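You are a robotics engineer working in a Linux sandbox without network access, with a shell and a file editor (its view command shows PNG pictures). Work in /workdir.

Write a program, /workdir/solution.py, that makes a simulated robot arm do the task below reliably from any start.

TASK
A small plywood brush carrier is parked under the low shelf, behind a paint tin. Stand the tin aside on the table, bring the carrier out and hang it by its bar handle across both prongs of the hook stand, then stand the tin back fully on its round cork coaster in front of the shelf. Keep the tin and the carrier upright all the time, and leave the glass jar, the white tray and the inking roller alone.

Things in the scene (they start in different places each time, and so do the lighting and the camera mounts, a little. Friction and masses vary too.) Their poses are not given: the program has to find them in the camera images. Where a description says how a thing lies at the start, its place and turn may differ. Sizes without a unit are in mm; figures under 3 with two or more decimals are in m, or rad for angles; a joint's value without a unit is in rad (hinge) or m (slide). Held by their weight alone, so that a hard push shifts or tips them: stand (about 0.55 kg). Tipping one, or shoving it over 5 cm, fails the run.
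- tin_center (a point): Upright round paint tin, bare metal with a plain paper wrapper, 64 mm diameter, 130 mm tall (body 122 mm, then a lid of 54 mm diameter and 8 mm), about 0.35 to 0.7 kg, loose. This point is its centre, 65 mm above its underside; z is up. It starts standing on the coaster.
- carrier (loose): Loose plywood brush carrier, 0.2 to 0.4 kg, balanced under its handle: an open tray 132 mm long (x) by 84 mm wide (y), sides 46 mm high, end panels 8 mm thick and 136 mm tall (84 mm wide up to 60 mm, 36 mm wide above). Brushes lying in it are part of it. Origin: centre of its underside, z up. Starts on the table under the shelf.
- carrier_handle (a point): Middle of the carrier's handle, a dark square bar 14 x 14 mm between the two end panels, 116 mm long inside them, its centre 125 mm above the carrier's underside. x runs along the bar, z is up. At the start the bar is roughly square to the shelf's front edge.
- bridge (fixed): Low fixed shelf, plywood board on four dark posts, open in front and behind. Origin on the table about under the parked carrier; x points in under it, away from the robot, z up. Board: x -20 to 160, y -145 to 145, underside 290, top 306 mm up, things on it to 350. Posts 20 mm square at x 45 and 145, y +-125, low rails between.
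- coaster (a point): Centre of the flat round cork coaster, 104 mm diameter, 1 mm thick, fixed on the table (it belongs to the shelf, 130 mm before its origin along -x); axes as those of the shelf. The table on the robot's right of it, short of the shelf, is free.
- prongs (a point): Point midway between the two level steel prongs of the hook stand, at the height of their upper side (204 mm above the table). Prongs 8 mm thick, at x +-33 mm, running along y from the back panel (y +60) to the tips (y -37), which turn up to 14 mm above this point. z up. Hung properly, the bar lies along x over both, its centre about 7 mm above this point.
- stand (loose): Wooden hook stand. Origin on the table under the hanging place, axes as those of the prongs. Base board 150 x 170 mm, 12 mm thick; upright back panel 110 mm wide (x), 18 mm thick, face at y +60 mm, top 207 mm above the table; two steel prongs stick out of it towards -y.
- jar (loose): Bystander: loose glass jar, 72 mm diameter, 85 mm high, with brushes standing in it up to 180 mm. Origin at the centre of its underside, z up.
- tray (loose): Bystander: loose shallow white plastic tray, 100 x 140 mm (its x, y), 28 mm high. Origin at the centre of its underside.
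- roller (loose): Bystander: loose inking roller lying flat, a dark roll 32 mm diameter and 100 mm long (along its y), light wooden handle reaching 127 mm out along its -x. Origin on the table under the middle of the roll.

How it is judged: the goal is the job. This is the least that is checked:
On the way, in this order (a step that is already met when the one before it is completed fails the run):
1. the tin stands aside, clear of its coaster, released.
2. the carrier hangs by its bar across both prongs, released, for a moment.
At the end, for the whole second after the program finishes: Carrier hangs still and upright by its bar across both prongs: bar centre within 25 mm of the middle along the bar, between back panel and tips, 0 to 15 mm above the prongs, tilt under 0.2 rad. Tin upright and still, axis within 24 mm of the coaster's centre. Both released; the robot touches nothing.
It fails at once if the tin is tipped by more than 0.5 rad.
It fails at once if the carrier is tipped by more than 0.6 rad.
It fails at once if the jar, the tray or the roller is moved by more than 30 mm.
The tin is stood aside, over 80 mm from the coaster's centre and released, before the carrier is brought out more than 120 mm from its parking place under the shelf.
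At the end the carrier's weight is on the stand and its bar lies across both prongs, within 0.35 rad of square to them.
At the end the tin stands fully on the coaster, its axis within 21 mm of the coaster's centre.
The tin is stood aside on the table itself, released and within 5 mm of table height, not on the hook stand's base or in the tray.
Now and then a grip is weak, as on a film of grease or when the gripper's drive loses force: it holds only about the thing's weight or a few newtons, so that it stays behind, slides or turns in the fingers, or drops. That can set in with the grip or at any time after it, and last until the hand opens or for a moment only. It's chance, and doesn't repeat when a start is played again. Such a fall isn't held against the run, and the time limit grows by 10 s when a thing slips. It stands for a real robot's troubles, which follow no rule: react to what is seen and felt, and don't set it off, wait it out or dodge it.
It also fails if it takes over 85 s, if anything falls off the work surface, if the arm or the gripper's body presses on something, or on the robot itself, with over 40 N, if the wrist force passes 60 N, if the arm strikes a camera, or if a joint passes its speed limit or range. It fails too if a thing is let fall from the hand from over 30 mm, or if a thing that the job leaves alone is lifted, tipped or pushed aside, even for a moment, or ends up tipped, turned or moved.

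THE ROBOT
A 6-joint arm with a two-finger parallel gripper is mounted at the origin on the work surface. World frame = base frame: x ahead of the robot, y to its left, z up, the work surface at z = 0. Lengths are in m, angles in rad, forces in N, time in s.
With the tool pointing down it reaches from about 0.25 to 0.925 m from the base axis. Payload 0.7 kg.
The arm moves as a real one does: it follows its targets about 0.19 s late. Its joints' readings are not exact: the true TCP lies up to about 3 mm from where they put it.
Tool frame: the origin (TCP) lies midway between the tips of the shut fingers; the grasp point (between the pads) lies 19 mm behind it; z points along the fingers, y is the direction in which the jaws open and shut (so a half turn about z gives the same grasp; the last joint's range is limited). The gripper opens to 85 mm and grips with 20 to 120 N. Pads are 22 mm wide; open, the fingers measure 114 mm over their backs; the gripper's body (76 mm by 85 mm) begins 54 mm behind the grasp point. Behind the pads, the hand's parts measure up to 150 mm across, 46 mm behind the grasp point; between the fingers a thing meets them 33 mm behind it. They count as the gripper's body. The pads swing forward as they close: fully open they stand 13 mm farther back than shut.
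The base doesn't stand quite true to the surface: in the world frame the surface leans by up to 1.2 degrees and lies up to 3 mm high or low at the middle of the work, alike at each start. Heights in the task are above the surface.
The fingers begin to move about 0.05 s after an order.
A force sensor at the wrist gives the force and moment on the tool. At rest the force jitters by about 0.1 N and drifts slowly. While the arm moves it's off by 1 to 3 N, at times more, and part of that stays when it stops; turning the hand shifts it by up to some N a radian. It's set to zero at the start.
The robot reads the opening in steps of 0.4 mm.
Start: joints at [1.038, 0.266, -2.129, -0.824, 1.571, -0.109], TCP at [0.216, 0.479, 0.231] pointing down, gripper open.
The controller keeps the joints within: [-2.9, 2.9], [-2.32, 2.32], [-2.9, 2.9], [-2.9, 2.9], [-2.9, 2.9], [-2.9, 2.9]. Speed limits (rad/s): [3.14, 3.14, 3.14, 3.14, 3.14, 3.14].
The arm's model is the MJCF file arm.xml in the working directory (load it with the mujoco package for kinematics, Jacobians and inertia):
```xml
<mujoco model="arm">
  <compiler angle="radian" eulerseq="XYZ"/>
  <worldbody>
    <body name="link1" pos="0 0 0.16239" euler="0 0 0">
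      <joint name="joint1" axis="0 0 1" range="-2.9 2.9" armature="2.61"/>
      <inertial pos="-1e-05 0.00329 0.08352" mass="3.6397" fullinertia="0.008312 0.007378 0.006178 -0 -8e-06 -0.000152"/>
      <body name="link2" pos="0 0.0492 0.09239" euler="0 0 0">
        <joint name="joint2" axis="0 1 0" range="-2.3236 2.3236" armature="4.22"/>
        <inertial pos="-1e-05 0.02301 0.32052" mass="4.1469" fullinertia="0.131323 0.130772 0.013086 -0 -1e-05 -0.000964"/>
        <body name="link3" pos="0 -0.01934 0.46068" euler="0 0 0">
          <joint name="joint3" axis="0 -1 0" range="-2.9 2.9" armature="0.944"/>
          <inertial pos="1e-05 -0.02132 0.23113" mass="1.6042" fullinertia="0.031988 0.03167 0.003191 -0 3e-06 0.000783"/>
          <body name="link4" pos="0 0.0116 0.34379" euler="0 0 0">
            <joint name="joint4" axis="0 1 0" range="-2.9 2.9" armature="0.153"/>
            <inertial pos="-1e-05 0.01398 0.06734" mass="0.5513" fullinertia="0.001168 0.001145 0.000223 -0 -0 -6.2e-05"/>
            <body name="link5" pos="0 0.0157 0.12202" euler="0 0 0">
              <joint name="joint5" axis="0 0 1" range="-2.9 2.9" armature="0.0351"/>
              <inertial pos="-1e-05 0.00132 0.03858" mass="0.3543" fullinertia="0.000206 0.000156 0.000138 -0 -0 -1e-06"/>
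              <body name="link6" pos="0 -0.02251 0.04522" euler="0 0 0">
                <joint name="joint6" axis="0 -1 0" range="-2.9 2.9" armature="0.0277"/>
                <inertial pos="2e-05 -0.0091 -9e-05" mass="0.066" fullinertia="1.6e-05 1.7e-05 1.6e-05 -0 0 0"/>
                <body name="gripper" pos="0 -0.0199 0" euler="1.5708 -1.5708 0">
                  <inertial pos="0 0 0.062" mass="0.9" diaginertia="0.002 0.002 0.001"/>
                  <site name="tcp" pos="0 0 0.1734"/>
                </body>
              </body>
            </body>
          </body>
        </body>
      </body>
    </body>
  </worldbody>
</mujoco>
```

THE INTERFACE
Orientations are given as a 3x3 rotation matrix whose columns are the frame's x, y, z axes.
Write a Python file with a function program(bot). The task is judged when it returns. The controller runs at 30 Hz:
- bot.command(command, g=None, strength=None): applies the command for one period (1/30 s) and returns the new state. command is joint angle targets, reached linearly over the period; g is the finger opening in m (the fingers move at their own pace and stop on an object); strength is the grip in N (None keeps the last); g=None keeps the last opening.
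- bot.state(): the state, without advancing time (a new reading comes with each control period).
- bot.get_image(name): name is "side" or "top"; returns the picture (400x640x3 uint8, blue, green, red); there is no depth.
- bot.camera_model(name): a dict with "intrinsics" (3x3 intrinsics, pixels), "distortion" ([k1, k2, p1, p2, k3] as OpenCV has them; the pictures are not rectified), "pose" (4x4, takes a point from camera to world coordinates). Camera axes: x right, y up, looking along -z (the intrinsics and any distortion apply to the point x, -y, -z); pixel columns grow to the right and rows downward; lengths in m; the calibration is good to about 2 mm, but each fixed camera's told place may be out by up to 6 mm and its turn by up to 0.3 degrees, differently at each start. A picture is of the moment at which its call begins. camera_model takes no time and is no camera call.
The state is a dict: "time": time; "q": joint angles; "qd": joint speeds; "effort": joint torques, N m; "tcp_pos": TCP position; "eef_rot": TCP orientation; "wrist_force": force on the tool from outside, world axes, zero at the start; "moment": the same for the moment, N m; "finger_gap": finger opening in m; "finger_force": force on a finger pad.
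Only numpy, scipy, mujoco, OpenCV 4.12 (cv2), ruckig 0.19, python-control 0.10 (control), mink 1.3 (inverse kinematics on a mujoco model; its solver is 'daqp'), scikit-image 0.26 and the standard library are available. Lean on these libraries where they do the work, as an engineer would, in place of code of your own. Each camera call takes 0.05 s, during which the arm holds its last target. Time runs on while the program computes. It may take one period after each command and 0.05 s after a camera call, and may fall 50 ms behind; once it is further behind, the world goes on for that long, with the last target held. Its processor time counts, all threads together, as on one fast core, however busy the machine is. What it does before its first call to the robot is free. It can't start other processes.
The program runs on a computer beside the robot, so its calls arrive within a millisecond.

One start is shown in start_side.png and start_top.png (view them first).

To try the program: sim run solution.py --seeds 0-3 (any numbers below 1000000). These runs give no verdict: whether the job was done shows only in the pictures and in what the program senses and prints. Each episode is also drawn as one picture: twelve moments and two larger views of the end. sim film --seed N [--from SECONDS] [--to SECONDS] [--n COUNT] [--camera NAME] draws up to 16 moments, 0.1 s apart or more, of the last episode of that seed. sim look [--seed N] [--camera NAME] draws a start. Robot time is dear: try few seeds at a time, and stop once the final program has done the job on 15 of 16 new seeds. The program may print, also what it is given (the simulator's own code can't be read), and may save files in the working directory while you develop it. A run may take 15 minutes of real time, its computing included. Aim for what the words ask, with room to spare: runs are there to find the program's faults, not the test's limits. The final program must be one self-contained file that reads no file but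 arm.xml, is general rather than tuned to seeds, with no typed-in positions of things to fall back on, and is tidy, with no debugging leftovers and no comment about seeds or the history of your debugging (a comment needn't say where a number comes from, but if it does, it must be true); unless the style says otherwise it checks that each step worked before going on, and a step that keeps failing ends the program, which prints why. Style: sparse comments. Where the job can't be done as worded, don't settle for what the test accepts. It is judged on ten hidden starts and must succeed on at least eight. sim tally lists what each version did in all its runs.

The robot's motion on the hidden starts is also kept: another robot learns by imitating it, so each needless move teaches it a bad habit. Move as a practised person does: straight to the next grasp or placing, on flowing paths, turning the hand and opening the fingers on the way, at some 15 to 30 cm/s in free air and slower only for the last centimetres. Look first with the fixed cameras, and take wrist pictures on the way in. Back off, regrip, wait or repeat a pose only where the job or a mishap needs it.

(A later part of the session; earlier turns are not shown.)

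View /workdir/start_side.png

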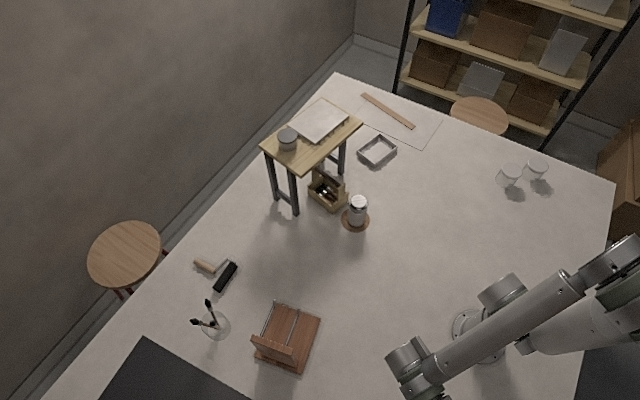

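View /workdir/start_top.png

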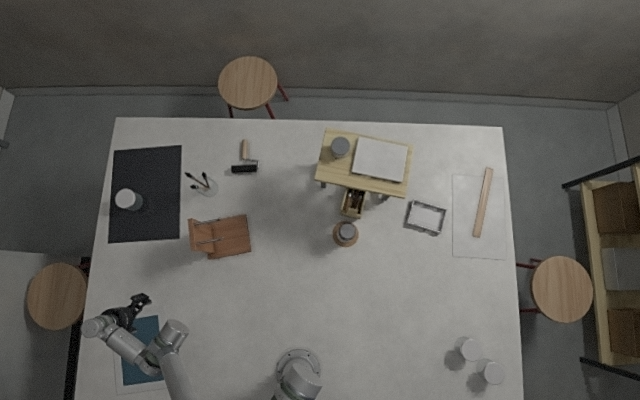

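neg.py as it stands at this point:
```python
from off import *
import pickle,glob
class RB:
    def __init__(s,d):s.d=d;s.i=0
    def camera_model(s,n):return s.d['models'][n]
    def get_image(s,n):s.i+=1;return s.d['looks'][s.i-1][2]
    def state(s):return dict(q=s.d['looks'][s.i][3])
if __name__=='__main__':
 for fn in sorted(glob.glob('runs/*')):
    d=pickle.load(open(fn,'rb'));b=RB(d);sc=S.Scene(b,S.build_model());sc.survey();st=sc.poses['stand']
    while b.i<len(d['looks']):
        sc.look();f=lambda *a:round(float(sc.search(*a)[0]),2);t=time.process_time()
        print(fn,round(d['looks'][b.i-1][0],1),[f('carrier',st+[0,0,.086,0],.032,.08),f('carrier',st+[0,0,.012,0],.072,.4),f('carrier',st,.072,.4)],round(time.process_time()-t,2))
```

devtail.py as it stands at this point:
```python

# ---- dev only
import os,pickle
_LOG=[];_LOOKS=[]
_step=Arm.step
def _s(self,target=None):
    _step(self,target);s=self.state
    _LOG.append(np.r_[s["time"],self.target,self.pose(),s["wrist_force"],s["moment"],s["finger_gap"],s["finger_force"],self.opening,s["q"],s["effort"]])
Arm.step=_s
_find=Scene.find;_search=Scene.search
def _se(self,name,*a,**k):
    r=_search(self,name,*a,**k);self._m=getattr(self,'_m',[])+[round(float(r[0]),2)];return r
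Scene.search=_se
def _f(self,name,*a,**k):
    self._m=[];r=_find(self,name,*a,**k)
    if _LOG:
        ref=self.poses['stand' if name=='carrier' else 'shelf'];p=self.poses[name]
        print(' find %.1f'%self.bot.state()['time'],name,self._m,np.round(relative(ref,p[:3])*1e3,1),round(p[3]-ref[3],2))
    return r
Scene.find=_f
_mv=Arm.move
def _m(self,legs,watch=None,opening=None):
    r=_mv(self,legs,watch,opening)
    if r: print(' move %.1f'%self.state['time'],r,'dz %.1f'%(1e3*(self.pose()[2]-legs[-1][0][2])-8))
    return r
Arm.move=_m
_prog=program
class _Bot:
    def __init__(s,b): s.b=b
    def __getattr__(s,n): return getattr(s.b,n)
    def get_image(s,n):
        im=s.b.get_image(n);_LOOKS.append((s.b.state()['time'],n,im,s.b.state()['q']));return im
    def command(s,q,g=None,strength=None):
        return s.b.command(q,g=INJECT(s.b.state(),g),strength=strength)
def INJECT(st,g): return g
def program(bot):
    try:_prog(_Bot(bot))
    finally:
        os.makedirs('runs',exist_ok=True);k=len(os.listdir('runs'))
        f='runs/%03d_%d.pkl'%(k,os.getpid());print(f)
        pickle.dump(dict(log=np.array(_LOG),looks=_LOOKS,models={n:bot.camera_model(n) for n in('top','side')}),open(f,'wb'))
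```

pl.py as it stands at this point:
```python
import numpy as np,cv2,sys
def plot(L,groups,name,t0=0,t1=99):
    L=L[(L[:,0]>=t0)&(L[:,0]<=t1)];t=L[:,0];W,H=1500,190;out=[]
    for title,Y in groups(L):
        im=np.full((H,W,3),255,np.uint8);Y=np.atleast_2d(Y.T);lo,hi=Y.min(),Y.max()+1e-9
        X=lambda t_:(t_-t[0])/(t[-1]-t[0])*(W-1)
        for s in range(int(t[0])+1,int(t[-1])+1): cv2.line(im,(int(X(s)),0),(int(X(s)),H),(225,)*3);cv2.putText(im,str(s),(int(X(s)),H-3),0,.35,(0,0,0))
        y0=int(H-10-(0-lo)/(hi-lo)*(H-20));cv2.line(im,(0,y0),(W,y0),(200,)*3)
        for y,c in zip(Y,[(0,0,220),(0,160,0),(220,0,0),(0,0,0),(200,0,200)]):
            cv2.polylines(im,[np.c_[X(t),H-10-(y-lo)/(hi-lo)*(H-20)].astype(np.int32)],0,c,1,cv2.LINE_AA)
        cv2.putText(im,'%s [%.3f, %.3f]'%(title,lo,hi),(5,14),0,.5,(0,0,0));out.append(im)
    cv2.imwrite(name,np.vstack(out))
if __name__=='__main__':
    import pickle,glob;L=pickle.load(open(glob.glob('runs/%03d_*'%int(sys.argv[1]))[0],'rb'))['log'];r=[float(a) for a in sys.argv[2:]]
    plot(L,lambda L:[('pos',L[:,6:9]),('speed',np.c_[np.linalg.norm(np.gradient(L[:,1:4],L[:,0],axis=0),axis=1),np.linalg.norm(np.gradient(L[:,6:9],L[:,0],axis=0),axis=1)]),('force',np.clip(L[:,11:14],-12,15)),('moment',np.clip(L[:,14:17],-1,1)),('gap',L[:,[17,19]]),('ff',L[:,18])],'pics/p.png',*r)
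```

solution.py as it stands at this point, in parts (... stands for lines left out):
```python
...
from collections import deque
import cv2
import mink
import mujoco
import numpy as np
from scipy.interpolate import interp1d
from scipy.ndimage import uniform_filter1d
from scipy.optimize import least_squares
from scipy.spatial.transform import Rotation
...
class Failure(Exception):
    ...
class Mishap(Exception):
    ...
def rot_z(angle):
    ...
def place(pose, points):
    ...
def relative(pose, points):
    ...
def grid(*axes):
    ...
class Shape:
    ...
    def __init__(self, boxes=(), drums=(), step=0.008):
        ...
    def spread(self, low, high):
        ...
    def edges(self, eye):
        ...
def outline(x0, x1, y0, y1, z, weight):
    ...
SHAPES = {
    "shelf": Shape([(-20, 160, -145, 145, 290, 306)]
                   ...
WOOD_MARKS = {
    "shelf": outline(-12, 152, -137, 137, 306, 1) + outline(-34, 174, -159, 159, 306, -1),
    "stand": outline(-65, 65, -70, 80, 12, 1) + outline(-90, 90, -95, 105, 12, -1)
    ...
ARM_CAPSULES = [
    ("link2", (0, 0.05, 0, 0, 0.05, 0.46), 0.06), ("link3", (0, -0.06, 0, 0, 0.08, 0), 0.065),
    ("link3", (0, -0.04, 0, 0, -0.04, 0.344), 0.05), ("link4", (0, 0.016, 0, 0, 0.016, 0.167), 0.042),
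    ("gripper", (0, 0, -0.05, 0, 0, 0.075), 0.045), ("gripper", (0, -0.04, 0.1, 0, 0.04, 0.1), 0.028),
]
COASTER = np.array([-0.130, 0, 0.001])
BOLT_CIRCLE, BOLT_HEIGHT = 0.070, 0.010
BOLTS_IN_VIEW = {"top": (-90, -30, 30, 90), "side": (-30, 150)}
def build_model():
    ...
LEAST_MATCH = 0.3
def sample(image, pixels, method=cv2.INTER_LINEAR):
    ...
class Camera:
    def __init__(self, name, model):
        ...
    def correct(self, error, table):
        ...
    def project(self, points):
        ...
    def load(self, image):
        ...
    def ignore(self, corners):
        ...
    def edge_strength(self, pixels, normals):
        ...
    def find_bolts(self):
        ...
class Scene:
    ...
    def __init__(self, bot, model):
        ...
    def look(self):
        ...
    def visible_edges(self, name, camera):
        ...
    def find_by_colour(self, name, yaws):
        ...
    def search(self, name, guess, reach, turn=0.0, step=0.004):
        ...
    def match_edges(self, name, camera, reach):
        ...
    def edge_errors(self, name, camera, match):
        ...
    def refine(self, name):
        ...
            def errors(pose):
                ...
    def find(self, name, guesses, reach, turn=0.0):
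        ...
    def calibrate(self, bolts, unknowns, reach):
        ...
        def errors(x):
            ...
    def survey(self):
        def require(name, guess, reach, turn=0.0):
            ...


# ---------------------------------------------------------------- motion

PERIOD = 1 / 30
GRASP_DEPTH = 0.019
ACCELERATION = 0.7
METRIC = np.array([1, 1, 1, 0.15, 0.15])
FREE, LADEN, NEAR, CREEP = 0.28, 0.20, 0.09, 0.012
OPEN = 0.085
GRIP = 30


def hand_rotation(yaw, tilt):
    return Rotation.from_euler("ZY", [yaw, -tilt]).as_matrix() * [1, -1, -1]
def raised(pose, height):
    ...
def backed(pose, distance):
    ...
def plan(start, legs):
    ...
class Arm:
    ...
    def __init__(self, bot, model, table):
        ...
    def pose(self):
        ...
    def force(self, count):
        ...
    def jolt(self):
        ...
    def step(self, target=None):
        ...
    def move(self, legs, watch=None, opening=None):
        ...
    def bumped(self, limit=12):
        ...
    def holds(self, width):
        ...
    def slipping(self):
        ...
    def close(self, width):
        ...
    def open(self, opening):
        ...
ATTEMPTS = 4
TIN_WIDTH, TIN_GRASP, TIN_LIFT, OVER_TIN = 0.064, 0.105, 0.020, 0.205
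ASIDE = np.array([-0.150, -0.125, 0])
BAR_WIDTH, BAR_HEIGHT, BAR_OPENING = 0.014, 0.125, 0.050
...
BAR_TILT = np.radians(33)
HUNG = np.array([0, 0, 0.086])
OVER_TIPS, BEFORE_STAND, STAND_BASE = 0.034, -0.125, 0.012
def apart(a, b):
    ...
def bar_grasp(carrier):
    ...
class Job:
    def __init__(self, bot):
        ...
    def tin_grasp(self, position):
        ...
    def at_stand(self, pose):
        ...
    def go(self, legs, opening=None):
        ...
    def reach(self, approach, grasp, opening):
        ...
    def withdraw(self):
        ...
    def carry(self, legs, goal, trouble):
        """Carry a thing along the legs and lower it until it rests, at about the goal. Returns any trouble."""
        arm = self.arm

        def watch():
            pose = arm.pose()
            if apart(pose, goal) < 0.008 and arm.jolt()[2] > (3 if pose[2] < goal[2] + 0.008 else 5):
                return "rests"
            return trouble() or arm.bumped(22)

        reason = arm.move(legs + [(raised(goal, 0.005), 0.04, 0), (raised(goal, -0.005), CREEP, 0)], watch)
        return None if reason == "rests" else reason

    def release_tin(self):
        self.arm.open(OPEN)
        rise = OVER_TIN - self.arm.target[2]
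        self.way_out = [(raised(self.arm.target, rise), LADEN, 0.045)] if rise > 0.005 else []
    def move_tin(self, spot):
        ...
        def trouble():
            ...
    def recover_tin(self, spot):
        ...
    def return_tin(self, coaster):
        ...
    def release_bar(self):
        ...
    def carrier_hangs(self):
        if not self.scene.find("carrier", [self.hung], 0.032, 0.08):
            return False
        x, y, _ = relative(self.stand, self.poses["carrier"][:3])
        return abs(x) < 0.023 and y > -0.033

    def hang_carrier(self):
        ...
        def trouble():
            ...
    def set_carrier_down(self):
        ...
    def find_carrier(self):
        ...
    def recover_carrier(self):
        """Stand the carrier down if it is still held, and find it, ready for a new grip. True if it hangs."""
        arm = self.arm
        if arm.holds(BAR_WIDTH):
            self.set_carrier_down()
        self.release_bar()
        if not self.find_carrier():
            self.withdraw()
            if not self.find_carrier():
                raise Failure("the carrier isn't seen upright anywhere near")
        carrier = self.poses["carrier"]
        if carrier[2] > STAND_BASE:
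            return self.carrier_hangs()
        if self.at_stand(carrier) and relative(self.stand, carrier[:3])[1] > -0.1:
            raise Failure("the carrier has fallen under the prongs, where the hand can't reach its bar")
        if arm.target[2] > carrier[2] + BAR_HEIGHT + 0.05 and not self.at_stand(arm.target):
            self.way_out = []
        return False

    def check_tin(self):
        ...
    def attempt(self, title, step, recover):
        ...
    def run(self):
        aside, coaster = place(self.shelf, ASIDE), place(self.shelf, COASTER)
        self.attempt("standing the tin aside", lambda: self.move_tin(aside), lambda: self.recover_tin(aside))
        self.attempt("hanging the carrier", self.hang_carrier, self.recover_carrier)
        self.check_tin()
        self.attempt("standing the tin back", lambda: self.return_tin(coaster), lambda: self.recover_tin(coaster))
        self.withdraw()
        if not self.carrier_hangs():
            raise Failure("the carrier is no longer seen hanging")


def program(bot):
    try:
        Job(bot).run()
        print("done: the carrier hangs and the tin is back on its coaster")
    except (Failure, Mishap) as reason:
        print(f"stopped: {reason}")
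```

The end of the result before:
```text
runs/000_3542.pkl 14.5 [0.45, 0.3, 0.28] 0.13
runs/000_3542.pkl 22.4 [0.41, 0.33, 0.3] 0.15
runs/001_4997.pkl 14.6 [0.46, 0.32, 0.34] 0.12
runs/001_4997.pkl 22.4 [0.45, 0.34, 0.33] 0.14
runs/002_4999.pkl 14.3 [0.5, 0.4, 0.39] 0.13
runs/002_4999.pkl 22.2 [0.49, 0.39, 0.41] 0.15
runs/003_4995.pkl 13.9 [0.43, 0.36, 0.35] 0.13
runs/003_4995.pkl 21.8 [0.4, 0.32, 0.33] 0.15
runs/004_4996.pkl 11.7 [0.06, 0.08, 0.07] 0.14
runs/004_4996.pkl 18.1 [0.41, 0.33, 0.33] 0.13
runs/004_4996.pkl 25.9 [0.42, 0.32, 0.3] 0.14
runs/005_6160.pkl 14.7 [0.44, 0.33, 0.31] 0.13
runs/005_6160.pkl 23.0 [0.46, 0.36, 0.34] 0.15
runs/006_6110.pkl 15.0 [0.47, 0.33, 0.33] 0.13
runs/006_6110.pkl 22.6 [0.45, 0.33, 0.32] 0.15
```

```bash
cd /workdir; python - <<'E'
s=open('solution.py').read()
def rep(a,b):
    global s
    assert s.count(a)==1,a
    s=s.replace(a,b)
rep('''        if not self.scene.find("carrier", [self.hung], 0.032, 0.08):
            return False
        x, y, _ = relative(self.stand, self.poses["carrier"][:3])
        return abs(x) < 0.023 and y > -0.033
''','''        fallen = np.r_[place(self.stand, [0, -0.03, STAND_BASE]), self.stand[3]]
        if not self.scene.find("carrier", [self.hung, fallen], 0.036, 0.08):
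            return False
        x, y, z = relative(self.stand, self.poses["carrier"][:3])
        return abs(x) < 0.023 and y > -0.033 and z > 2 * STAND_BASE
''')
rep("if carrier[2] > STAND_BASE:","if carrier[2] > 2 * STAND_BASE:")
rep('''        reason = arm.move(legs + [(raised(goal, 0.005), 0.04, 0), (raised(goal, -0.005), CREEP, 0)], watch)
''','''        if legs or arm.target[2] > goal[2] + 0.005:
            legs = legs + [(raised(goal, 0.005), 0.04, 0)]
        reason = arm.move(legs + [(raised(goal, -0.005), CREEP, 0)], watch)
''')
rep('''        if arm.target[2] > carrier[2] + BAR_HEIGHT + 0.05 and not self.at_stand(arm.target):
            self.way_out = []
''','''        if arm.target[2] > carrier[2] + BAR_HEIGHT + 0.05:
            clear = [(backed(self.before_prongs, 0.04), LADEN, 0.02)]
            self.way_out = self.way_out + clear if self.at_stand(arm.target) else []
''')
open('solution.py','w').write(s)
s=open('devtail.py').read()
s=s.replace('''        return s.b.command(q,g=INJECT(s.b.state(),g),strength=strength)
def INJECT(st,g): return g
''','''        t=s.b.state()['time'];c=_C
        if g==0 and c['g']!=0: c['n']+=1;c['t']=t
        c['g']=g;kind=None
        if g==0 and c['n'] in FAULTS:
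            k,dt,dur=FAULTS[c['n']]
            if dt<t-c['t']<dt+dur: kind=k
        st=s.b.command(q,g=(c['w']+.003 if kind=='drop' else g),strength=strength)
        if kind is None: c['w']=st['finger_gap']
        if kind=='ff': st=dict(st,finger_force=12.)
        return st
_C=dict(g=1,n=0,t=0,w=0)
FAULTS={}
''')
open('devtail.py','w').write(s)
E
mk(){ cat solution.py devtail.py > dev.py; echo "FAULTS=$1" >> dev.py; }
mk "{1:('ff',.6,9),2:('drop',1.15,.13),4:('ff',.65,9),5:('ff',2.0,9),7:('ff',1.2,9)}"; sim run dev.py --seeds 2
mk "{2:('drop',1.9,.3),4:('drop',1.1,.3)}"; sim run dev.py --seeds 5
mk "{2:('drop',3.6,.3)}"; sim run dev.py --seeds 7
```

```text
seed 2: ran (35.61 s, 0.74 s of it while the program computed)
  peaks (forces smoothed over 0.04 s; joint_speed as a share of its limit): {'wrist_N': 18.57, 'joint_speed': 0.45}
  printed:
     move 5.2 the tin slipped dz -0.3
    5.2 s, standing the tin aside: the tin slipped
     move 5.6 rests dz -0.8
     move 7.3 the tin slipped dz 17.6
    7.3 s, standing the tin aside: the tin slipped
     move 7.7 rests dz 19.1
     move 10.7 rests dz -2.2
     move 13.9 the carrier slipped dz -87.2
    13.9 s, hanging the carrier: the carrier slipped
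     move 14.4 rests dz -2.8
     find 14.8 carrier [0.5] [  18.1 -560.6    0. ] -0.57
     move 17.5 the carrier slipped dz -26.1
    17.5 s, hanging the carrier: the carrier slipped
     move 18.5 rests dz 8.6
     find 19.0 carrier [0.51] [ -76.8 -402.6    0. ] -0.43
     move 23.6 rests dz -2.0
     find 24.0 carrier [0.47, 0.27] [ 2.  -1.7 86. ] -0.0
     find 24.1 tin [0.49] [-141.8 -125.5    0. ] 0.23
     move 29.4 the tin slipped dz 16.1
    29.4 s, standing the tin back: the tin slipped
     move 30.4 rests dz -2.0
     move 32.8 rests dz -2.8
     find 34.3 tin [0.49] [-127.5   -1.2    1. ] 0.23
     find 34.3 carrier [0.43, 0.32] [ 1.8 -1.9 86. ] -0.0
    done: the carrier hangs and the tin is back on its coaster
    runs/007_11372.pkl
seed 2 drawn, picture: /workdir/pics/film_25_2.png
1 run
seed 5: ran (28.68 s, 0.75 s of it while the program computed)
  peaks (forces smoothed over 0.04 s; joint_speed as a share of its limit): {'wrist_N': 17.86, 'joint_speed': 0.51}
  printed:
     move 6.8 rests dz -1.3
     move 11.3 the carrier slipped dz -21.1
    11.3 s, hanging the carrier: the carrier slipped
     move 11.7 fell dz 56.1
     find 12.2 carrier [0.51] [ -28.7 -272.2    0. ] -0.01
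     move 17.3 rests dz -2.2
     find 17.6 carrier [0.48, 0.28] [ 2.4 -2.7 86. ] -0.0
     find 17.7 tin [0.49] [-148.1 -125.7    0. ] 0.14
     move 22.6 the tin slipped dz 16.2
    22.6 s, standing the tin back: the tin slipped
     move 22.9 rests dz 18.6
     move 25.9 rests dz -3.2
     find 27.3 tin [0.48] [-124.1   -5.1    1. ] 0.14
     find 27.4 carrier [0.46, 0.34] [ 2.2 -2.3 86. ] -0.01
    done: the carrier hangs and the tin is back on its coaster
    runs/008_12831.pkl
seed 5 drawn, picture: /workdir/pics/film_26_5.png
1 run
seed 7: ran (22.65 s, 0.55 s of it while the program computed)
  peaks (forces smoothed over 0.04 s; joint_speed as a share of its limit): {'wrist_N': 17.79, 'joint_speed': 0.44}
  printed:
     move 6.6 rests dz -1.2
     move 13.2 rests dz 15.3
     find 13.5 carrier [0.47, 0.3] [-3.7 -0.7 86. ] -0.0
     find 13.6 tin [0.4] [-148.  -124.9    0. ] 0.25
     move 19.9 rests dz -2.9
     find 21.3 tin [0.49] [-1.264e+02 -1.000e-01  1.000e+00] 0.25
     find 21.4 carrier [0.44, 0.34] [-3.2 -0.7 86. ] 0.0
    done: the carrier hangs and the tin is back on its coaster
    runs/009_13819.pkl
seed 7 drawn, picture: /workdir/pics/film_27_7.png
1 run
```

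```bash
cd /workdir; sed -i 's/(3 if pose\[2\] < goal\[2\] + 0.008 else 5)/(3 if pose[2] < goal[2] + 0.008 else 8)/' solution.py
python - <<'E'
import pickle,glob,numpy as np,mujoco,cv2
from pl import plot
m=mujoco.MjModel.from_xml_path('arm.xml');d=mujoco.MjData(m)
L=pickle.load(open(glob.glob('runs/003*')[0],'rb'))['log'];R=[]
for r in L: d.qpos[:]=r[20:26];mujoco.mj_forward(m,d);R.append(r[26:32]-d.qfrc_bias)
R=np.array(R)
plot(L,lambda L:[('q3,q4',L[:,22:24]),('res123',R[:,:3]),('res456',R[:,3:]),('force',L[:,11:14])],'pics/p.png')
from neg import RB,S
rows=[]
for k in (1,3,8):
    dd=pickle.load(open(glob.glob('runs/%03d*'%k)[0],'rb'));sc=S.Scene(RB(dd),S.build_model());sc.survey();row=[]
    for nm,off in(('stand',[0,0,.14]),('shelf',[-.13,0,.05])):
      for c,l in zip(sc.cameras,dd['looks'][-2:]):
        x,y=np.int32(c.project(S.place(sc.poses[nm],off)))+60;im=cv2.copyMakeBorder(l[2],60,60,60,60,0)[y-45:y+45,x-45:x+45]
        row.append(cv2.resize(cv2.convertScaleAbs(im,alpha=1.4),None,fx=4,fy=4,interpolation=cv2.INTER_CUBIC))
    rows.append(np.hstack(row))
cv2.imwrite('pics/z.png',np.vstack(rows))
E
sim tally | tail -5
```

View /workdir/pics/p.png

View /workdir/pics/z.png

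```text
version 5, dev.py: 6 runs, on seeds 3,6,8-9,12-13; peak wrist force 24 N, highest fall 0 mm, largest shift of a thing to be left alone 0 mm
version 6, dev.py: 1 runs, on seeds 2; peak wrist force 19 N, highest fall 8 mm, largest shift of a thing to be left alone 0 mm
version 7, dev.py: 1 runs, on seeds 5; peak wrist force 18 N, highest fall 38 mm, largest shift of a thing to be left alone 0 mm
version 8, dev.py: 1 runs, on seeds 7; peak wrist force 18 N, highest fall 9 mm, largest shift of a thing to be left alone 0 mm
The program as it stands hasn't run.
```

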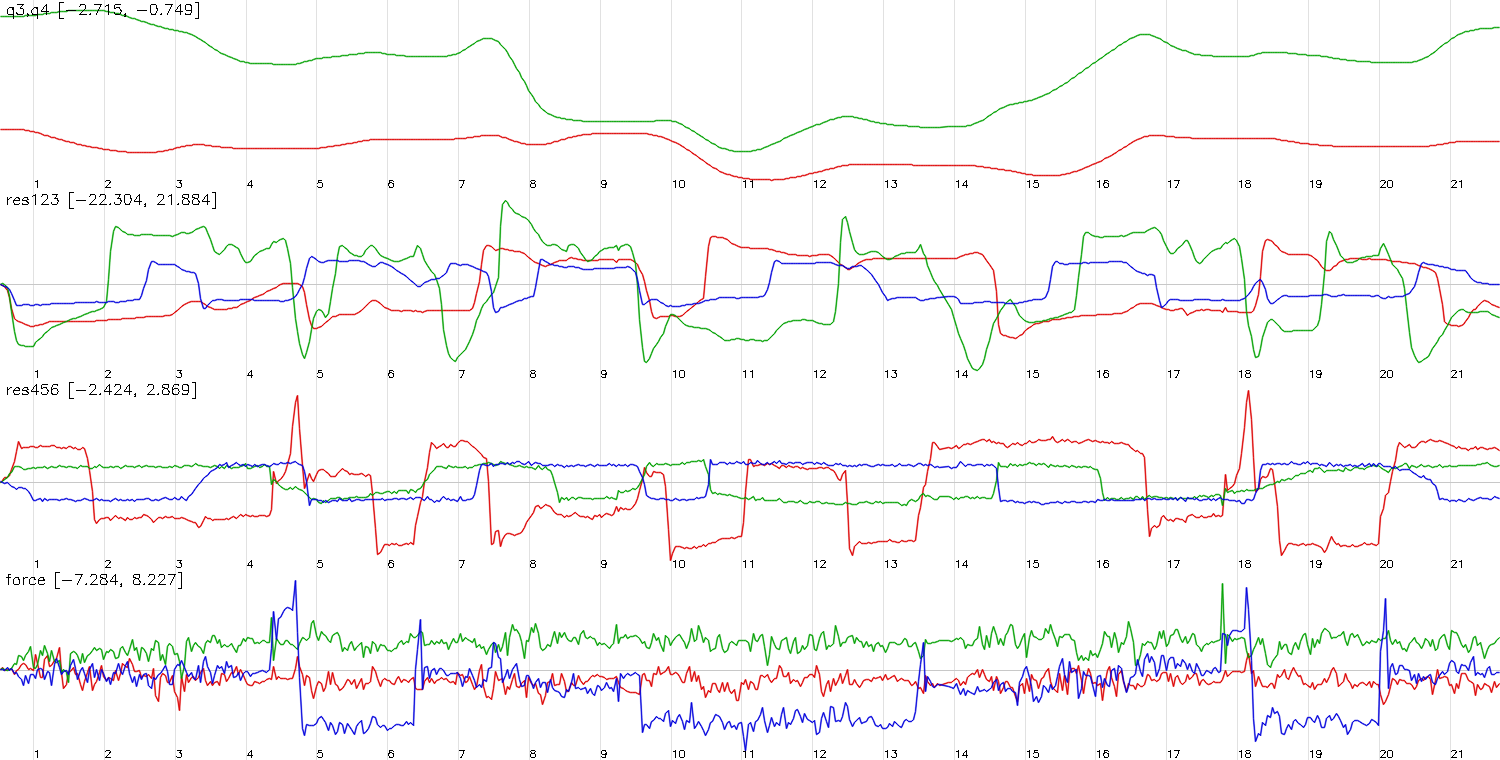

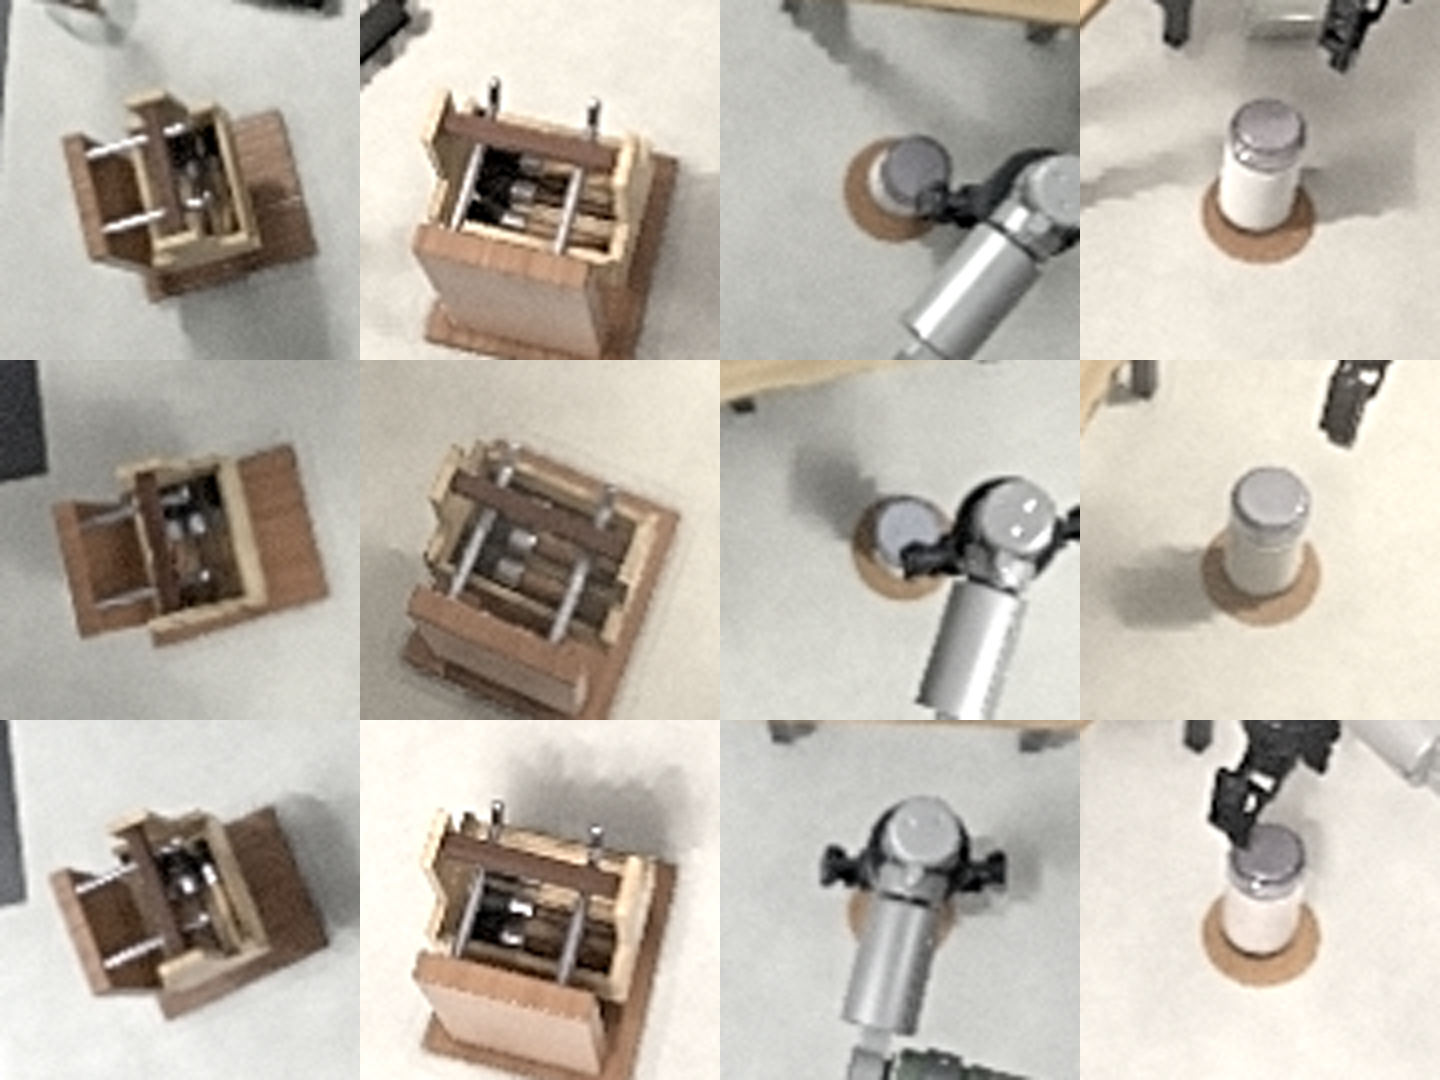

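```bash
cd /workdir; python - <<'E'
s=open('solution.py').read()
s=s.replace('''            raise Failure("the carrier is no longer seen hanging")
''','''            raise Failure("the carrier is no longer seen hanging")
        print(f"done: the carrier hangs {1000 * apart(self.poses['carrier'], self.hung):.0f} mm from the middle of "
              f"the prongs, the tin stands {1000 * apart(self.poses['tin'], coaster):.0f} mm from that of the coaster")
''').replace('''        print("done: the carrier hangs and the tin is back on its coaster")
''','')
s=s.replace("FREE, LADEN, NEAR, CREEP = 0.28, 0.20, 0.09, 0.012","FAST, BRISK, NEAR, CREEP = 0.28, 0.20, 0.09, 0.012").replace("FREE","FAST").replace("LADEN","BRISK")
s=s.replace("METRIC = np.array([1, 1, 1, 0.15, 0.15])","METRIC = np.array([1, 1, 1, 0.15, 0.15])  # a radian of turn counts as 0.15 m of path")
open('solution.py','w').write(s)
E
awk 'length>120' solution.py; sed -n '/- motion/,$p' solution.py | sed -n '48,330p' | head -130; sim run solution.py --seeds 100-107
```

```text
    squared = np.minimum.accumulate((squared + ramp)[::-1])[::-1] - ramp
    speeds = np.sqrt(np.maximum(squared, 1e-12))
    times = np.r_[0, np.cumsum(2 * ds / (speeds[1:] + speeds[:-1]))]
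    ticks = np.arange(-PERIOD, times[-1] + 3 * PERIOD, PERIOD)
    progress = uniform_filter1d(np.interp(ticks, times, s), 5, mode="nearest")
    return interp1d(s, path, axis=0)(np.clip(progress, 0, s[-1])) / METRIC


class Arm:
    """Moves the hand through poses (x, y, z, yaw, tilt) of the grasp point in the table's frame."""

    def __init__(self, bot, model, table):
        self.bot, self.table = bot, table
        self.state = bot.state()
        self.joints = mink.Configuration(model, np.array(self.state["q"]))
        self.task = mink.FrameTask("tcp", "site", position_cost=1.0, orientation_cost=0.3)
        self.target = self.pose()
        self.opening = OPEN
        self.forces = deque([self.state["wrist_force"]], maxlen=12)

    def pose(self):
        rot = self.table[:3, :3].T @ self.state["eef_rot"]
        tcp = (self.state["tcp_pos"] - self.table[:3, 3]) @ self.table[:3, :3]
        yaw = np.arctan2(rot[0, 1], -rot[1, 1])
        return np.r_[tcp - GRASP_DEPTH * rot[:, 2], yaw, np.arcsin(rot[:, 2] @ rot_z(yaw)[:, 0])]

    def force(self, count):
        return np.median(np.array(self.forces)[-count:], axis=0)

    def jolt(self):
        return self.forces[-1] - self.force(12)

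    def step(self, target=None):
        if target is not None:
            self.target = target
            goal = np.eye(4)
            goal[:3, :3] = hand_rotation(*target[3:])
            goal[:3, 3] = target[:3] + GRASP_DEPTH * goal[:3, 2]
            self.task.set_target(mink.SE3.from_matrix(self.table @ goal))
            for _ in range(2):
                velocity = mink.solve_ik(self.joints, [self.task], PERIOD, "daqp", damping=1e-6)
                self.joints.integrate_inplace(velocity, PERIOD)
        self.state = self.bot.command(self.joints.q, g=self.opening, strength=GRIP)
        self.forces.append(self.state["wrist_force"])

    def move(self, legs, watch=None, opening=None):
        """Follow the legs, setting the fingers half way. Halts if watch names a reason, and returns it."""
        path = plan(self.target, legs)
        for i in range(len(path) + 15):
            if opening is not None and i == len(path) // 2:
                self.opening = opening
            self.step(path[min(i, len(path) - 1)])
            reason = watch and watch()
            if reason:
                self.step(self.pose())
                return reason
            if i >= len(path) - 1 and np.linalg.norm((self.pose() - self.target)[:3]) < 0.002:
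                return None
        return "the arm didn't reach its target"

    def bumped(self, limit=12):
        return "the hand bumped into something" if np.linalg.norm(self.jolt()) > limit else None

    def holds(self, width):
        return self.opening == 0 and abs(self.state["finger_gap"] - width) < 0.005

    def slipping(self):
        return self.state["finger_force"] < 0.75 * GRIP

    def close(self, width):
        """Shut the fingers on a thing of this width; returns the vertical force from before they met it."""
        self.opening = 0.0
        unladen, gaps = self.force(3)[2], deque(maxlen=3)
        for i in range(30):
            self.step()
            gaps.append(self.state["finger_gap"])
            if gaps[-1] > width + 0.010:
                unladen = self.force(3)[2]
            if i > 3 and np.ptp(gaps) < 0.0005:
                break
        if not self.holds(width):
            raise Mishap(f"the fingers shut to {1000 * gaps[-1]:.0f} mm, not {1000 * width:.0f} mm")
        return unladen

    def open(self, opening):
        self.opening = opening
        for _ in range(20):
            self.step()
            if self.state["finger_gap"] > opening - 0.010:
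                break


# ---------------------------------------------------------------- the job

ATTEMPTS = 4
TIN_WIDTH, TIN_GRASP, TIN_LIFT, OVER_TIN = 0.064, 0.105, 0.020, 0.205
ASIDE = np.array([-0.150, -0.125, 0])
BAR_WIDTH, BAR_HEIGHT, BAR_OPENING = 0.014, 0.125, 0.050
# Leaning this far, the hand passes between the shelf's edge and the carrier's end panel.
BAR_TILT = np.radians(33)
HUNG = np.array([0, 0, 0.086])
OVER_TIPS, BEFORE_STAND, STAND_BASE = 0.034, -0.125, 0.012


def apart(a, b):
    return np.linalg.norm(a[:2] - b[:2])


def bar_grasp(carrier):
    return backed(np.r_[place(carrier, [0, 0, BAR_HEIGHT]), carrier[3], BAR_TILT], 0.002)


class Job:
    def __init__(self, bot):
        model = build_model()
        self.scene = Scene(bot, model)
        self.scene.survey()
        self.arm = Arm(bot, model, self.scene.table)
        self.poses = self.scene.poses
        self.shelf, self.stand = self.poses["shelf"], self.poses["stand"]
        self.hung = np.r_[place(self.stand, HUNG), self.stand[3]]
        self.over_prongs = raised(bar_grasp(self.hung), OVER_TIPS)
        self.before_prongs = self.over_prongs + np.r_[rot_z(self.stand[3]) @ [0, BEFORE_STAND, 0], 0, 0]
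        over_stand = 0.7 * self.arm.target + 0.3 * self.tin_grasp(self.poses["tin"])
        over_stand[2] = 0.31
        # The legs that take the hand clear of where it is, and open the next approach.
        self.way_out = [(over_stand, FAST, 0.2)]

    def tin_grasp(self, position):
        return np.r_[position[:2], position[2] + TIN_GRASP, self.shelf[3], 0]
seed 100: ran (22.32 s, 0.45 s of it while the program computed)
  peaks (forces smoothed over 0.04 s; joint_speed as a share of its limit): {'wrist_N': 7.02, 'joint_speed': 0.47}
  printed:
    done: the carrier hangs 2 mm from the middle of the prongs, the tin stands 9 mm from that of the coaster
seed 101: ran (22.55 s, 0.38 s of it while the program computed)
  peaks (forces smoothed over 0.04 s; joint_speed as a share of its limit): {'wrist_N': 7.79, 'joint_speed': 0.46}
  printed:
    done: the carrier hangs 0 mm from the middle of the prongs, the tin stands 5 mm from that of the coaster
seed 102: ran (22.97 s, 0.41 s of it while the program computed)
  peaks (forces smoothed over 0.04 s; joint_speed as a share of its limit): {'wrist_N': 7.14, 'joint_speed': 0.52}
  printed:
    done: the carrier hangs 1 mm from the middle of the prongs, the tin stands 10 mm from that of the coaster
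seed 103: ran (26.07 s, 0.44 s of it while the program computed)
  peaks (forces smoothed over 0.04 s; joint_speed as a share of its limit): {'wrist_N': 7.39, 'joint_speed': 0.45}
  printed:
    10.4 s, hanging the carrier: the carrier fell from the fingers
    done: the carrier hangs 1 mm from the middle of the prongs, the tin stands 4 mm from that of the coaster
seed 104: ran (22.52 s, 0.35 s of it while the program computed)
  peaks (forces smoothed over 0.04 s; joint_speed as a share of its limit): {'wrist_N': 7.3, 'joint_speed': 0.44}
  printed:
    done: the carrier hangs 1 mm from the middle of the prongs, the tin stands 2 mm from that of the coaster
seed 105: ran (21.85 s, 0.45 s of it while the program computed)
  peaks (forces smoothed over 0.04 s; joint_speed as a share of its limit): {'wrist_N': 8.22, 'joint_speed': 0.48}
  printed:
    done: the carrier hangs 3 mm from the middle of the prongs, the tin stands 5 mm from that of the coaster
seed 106: ran (22.66 s, 0.36 s of it while the program computed)
  peaks (forces smoothed over 0.04 s; joint_speed as a share of its limit): {'wrist_N': 12.52, 'joint_speed': 0.47}
  printed:
    done: the carrier hangs 3 mm from the middle of the prongs, the tin stands 6 mm from that of the coaster
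seed 107: ran (22.54 s, 0.34 s of it while the program computed)
  peaks (forces smoothed over 0.04 s; joint_speed as a share of its limit): {'wrist_N': 7.23, 'joint_speed': 0.46}
  printed:
    done: the carrier hangs 1 mm from the middle of the prongs, the tin stands 8 mm from that of the coaster
seed 100 drawn, picture: /workdir/pics/film_35_100.png
seed 101 drawn, picture: /workdir/pics/film_35_101.png
seed 102 drawn, picture: /workdir/pics/film_35_102.png
seed 103 drawn, picture: /workdir/pics/film_35_103.png
seed 104 drawn, picture: /workdir/pics/film_35_104.png
seed 105 drawn, picture: /workdir/pics/film_35_105.png
seed 106 drawn, picture: /workdir/pics/film_35_106.png
seed 107 drawn, picture: /workdir/pics/film_35_107.png
8 run
```

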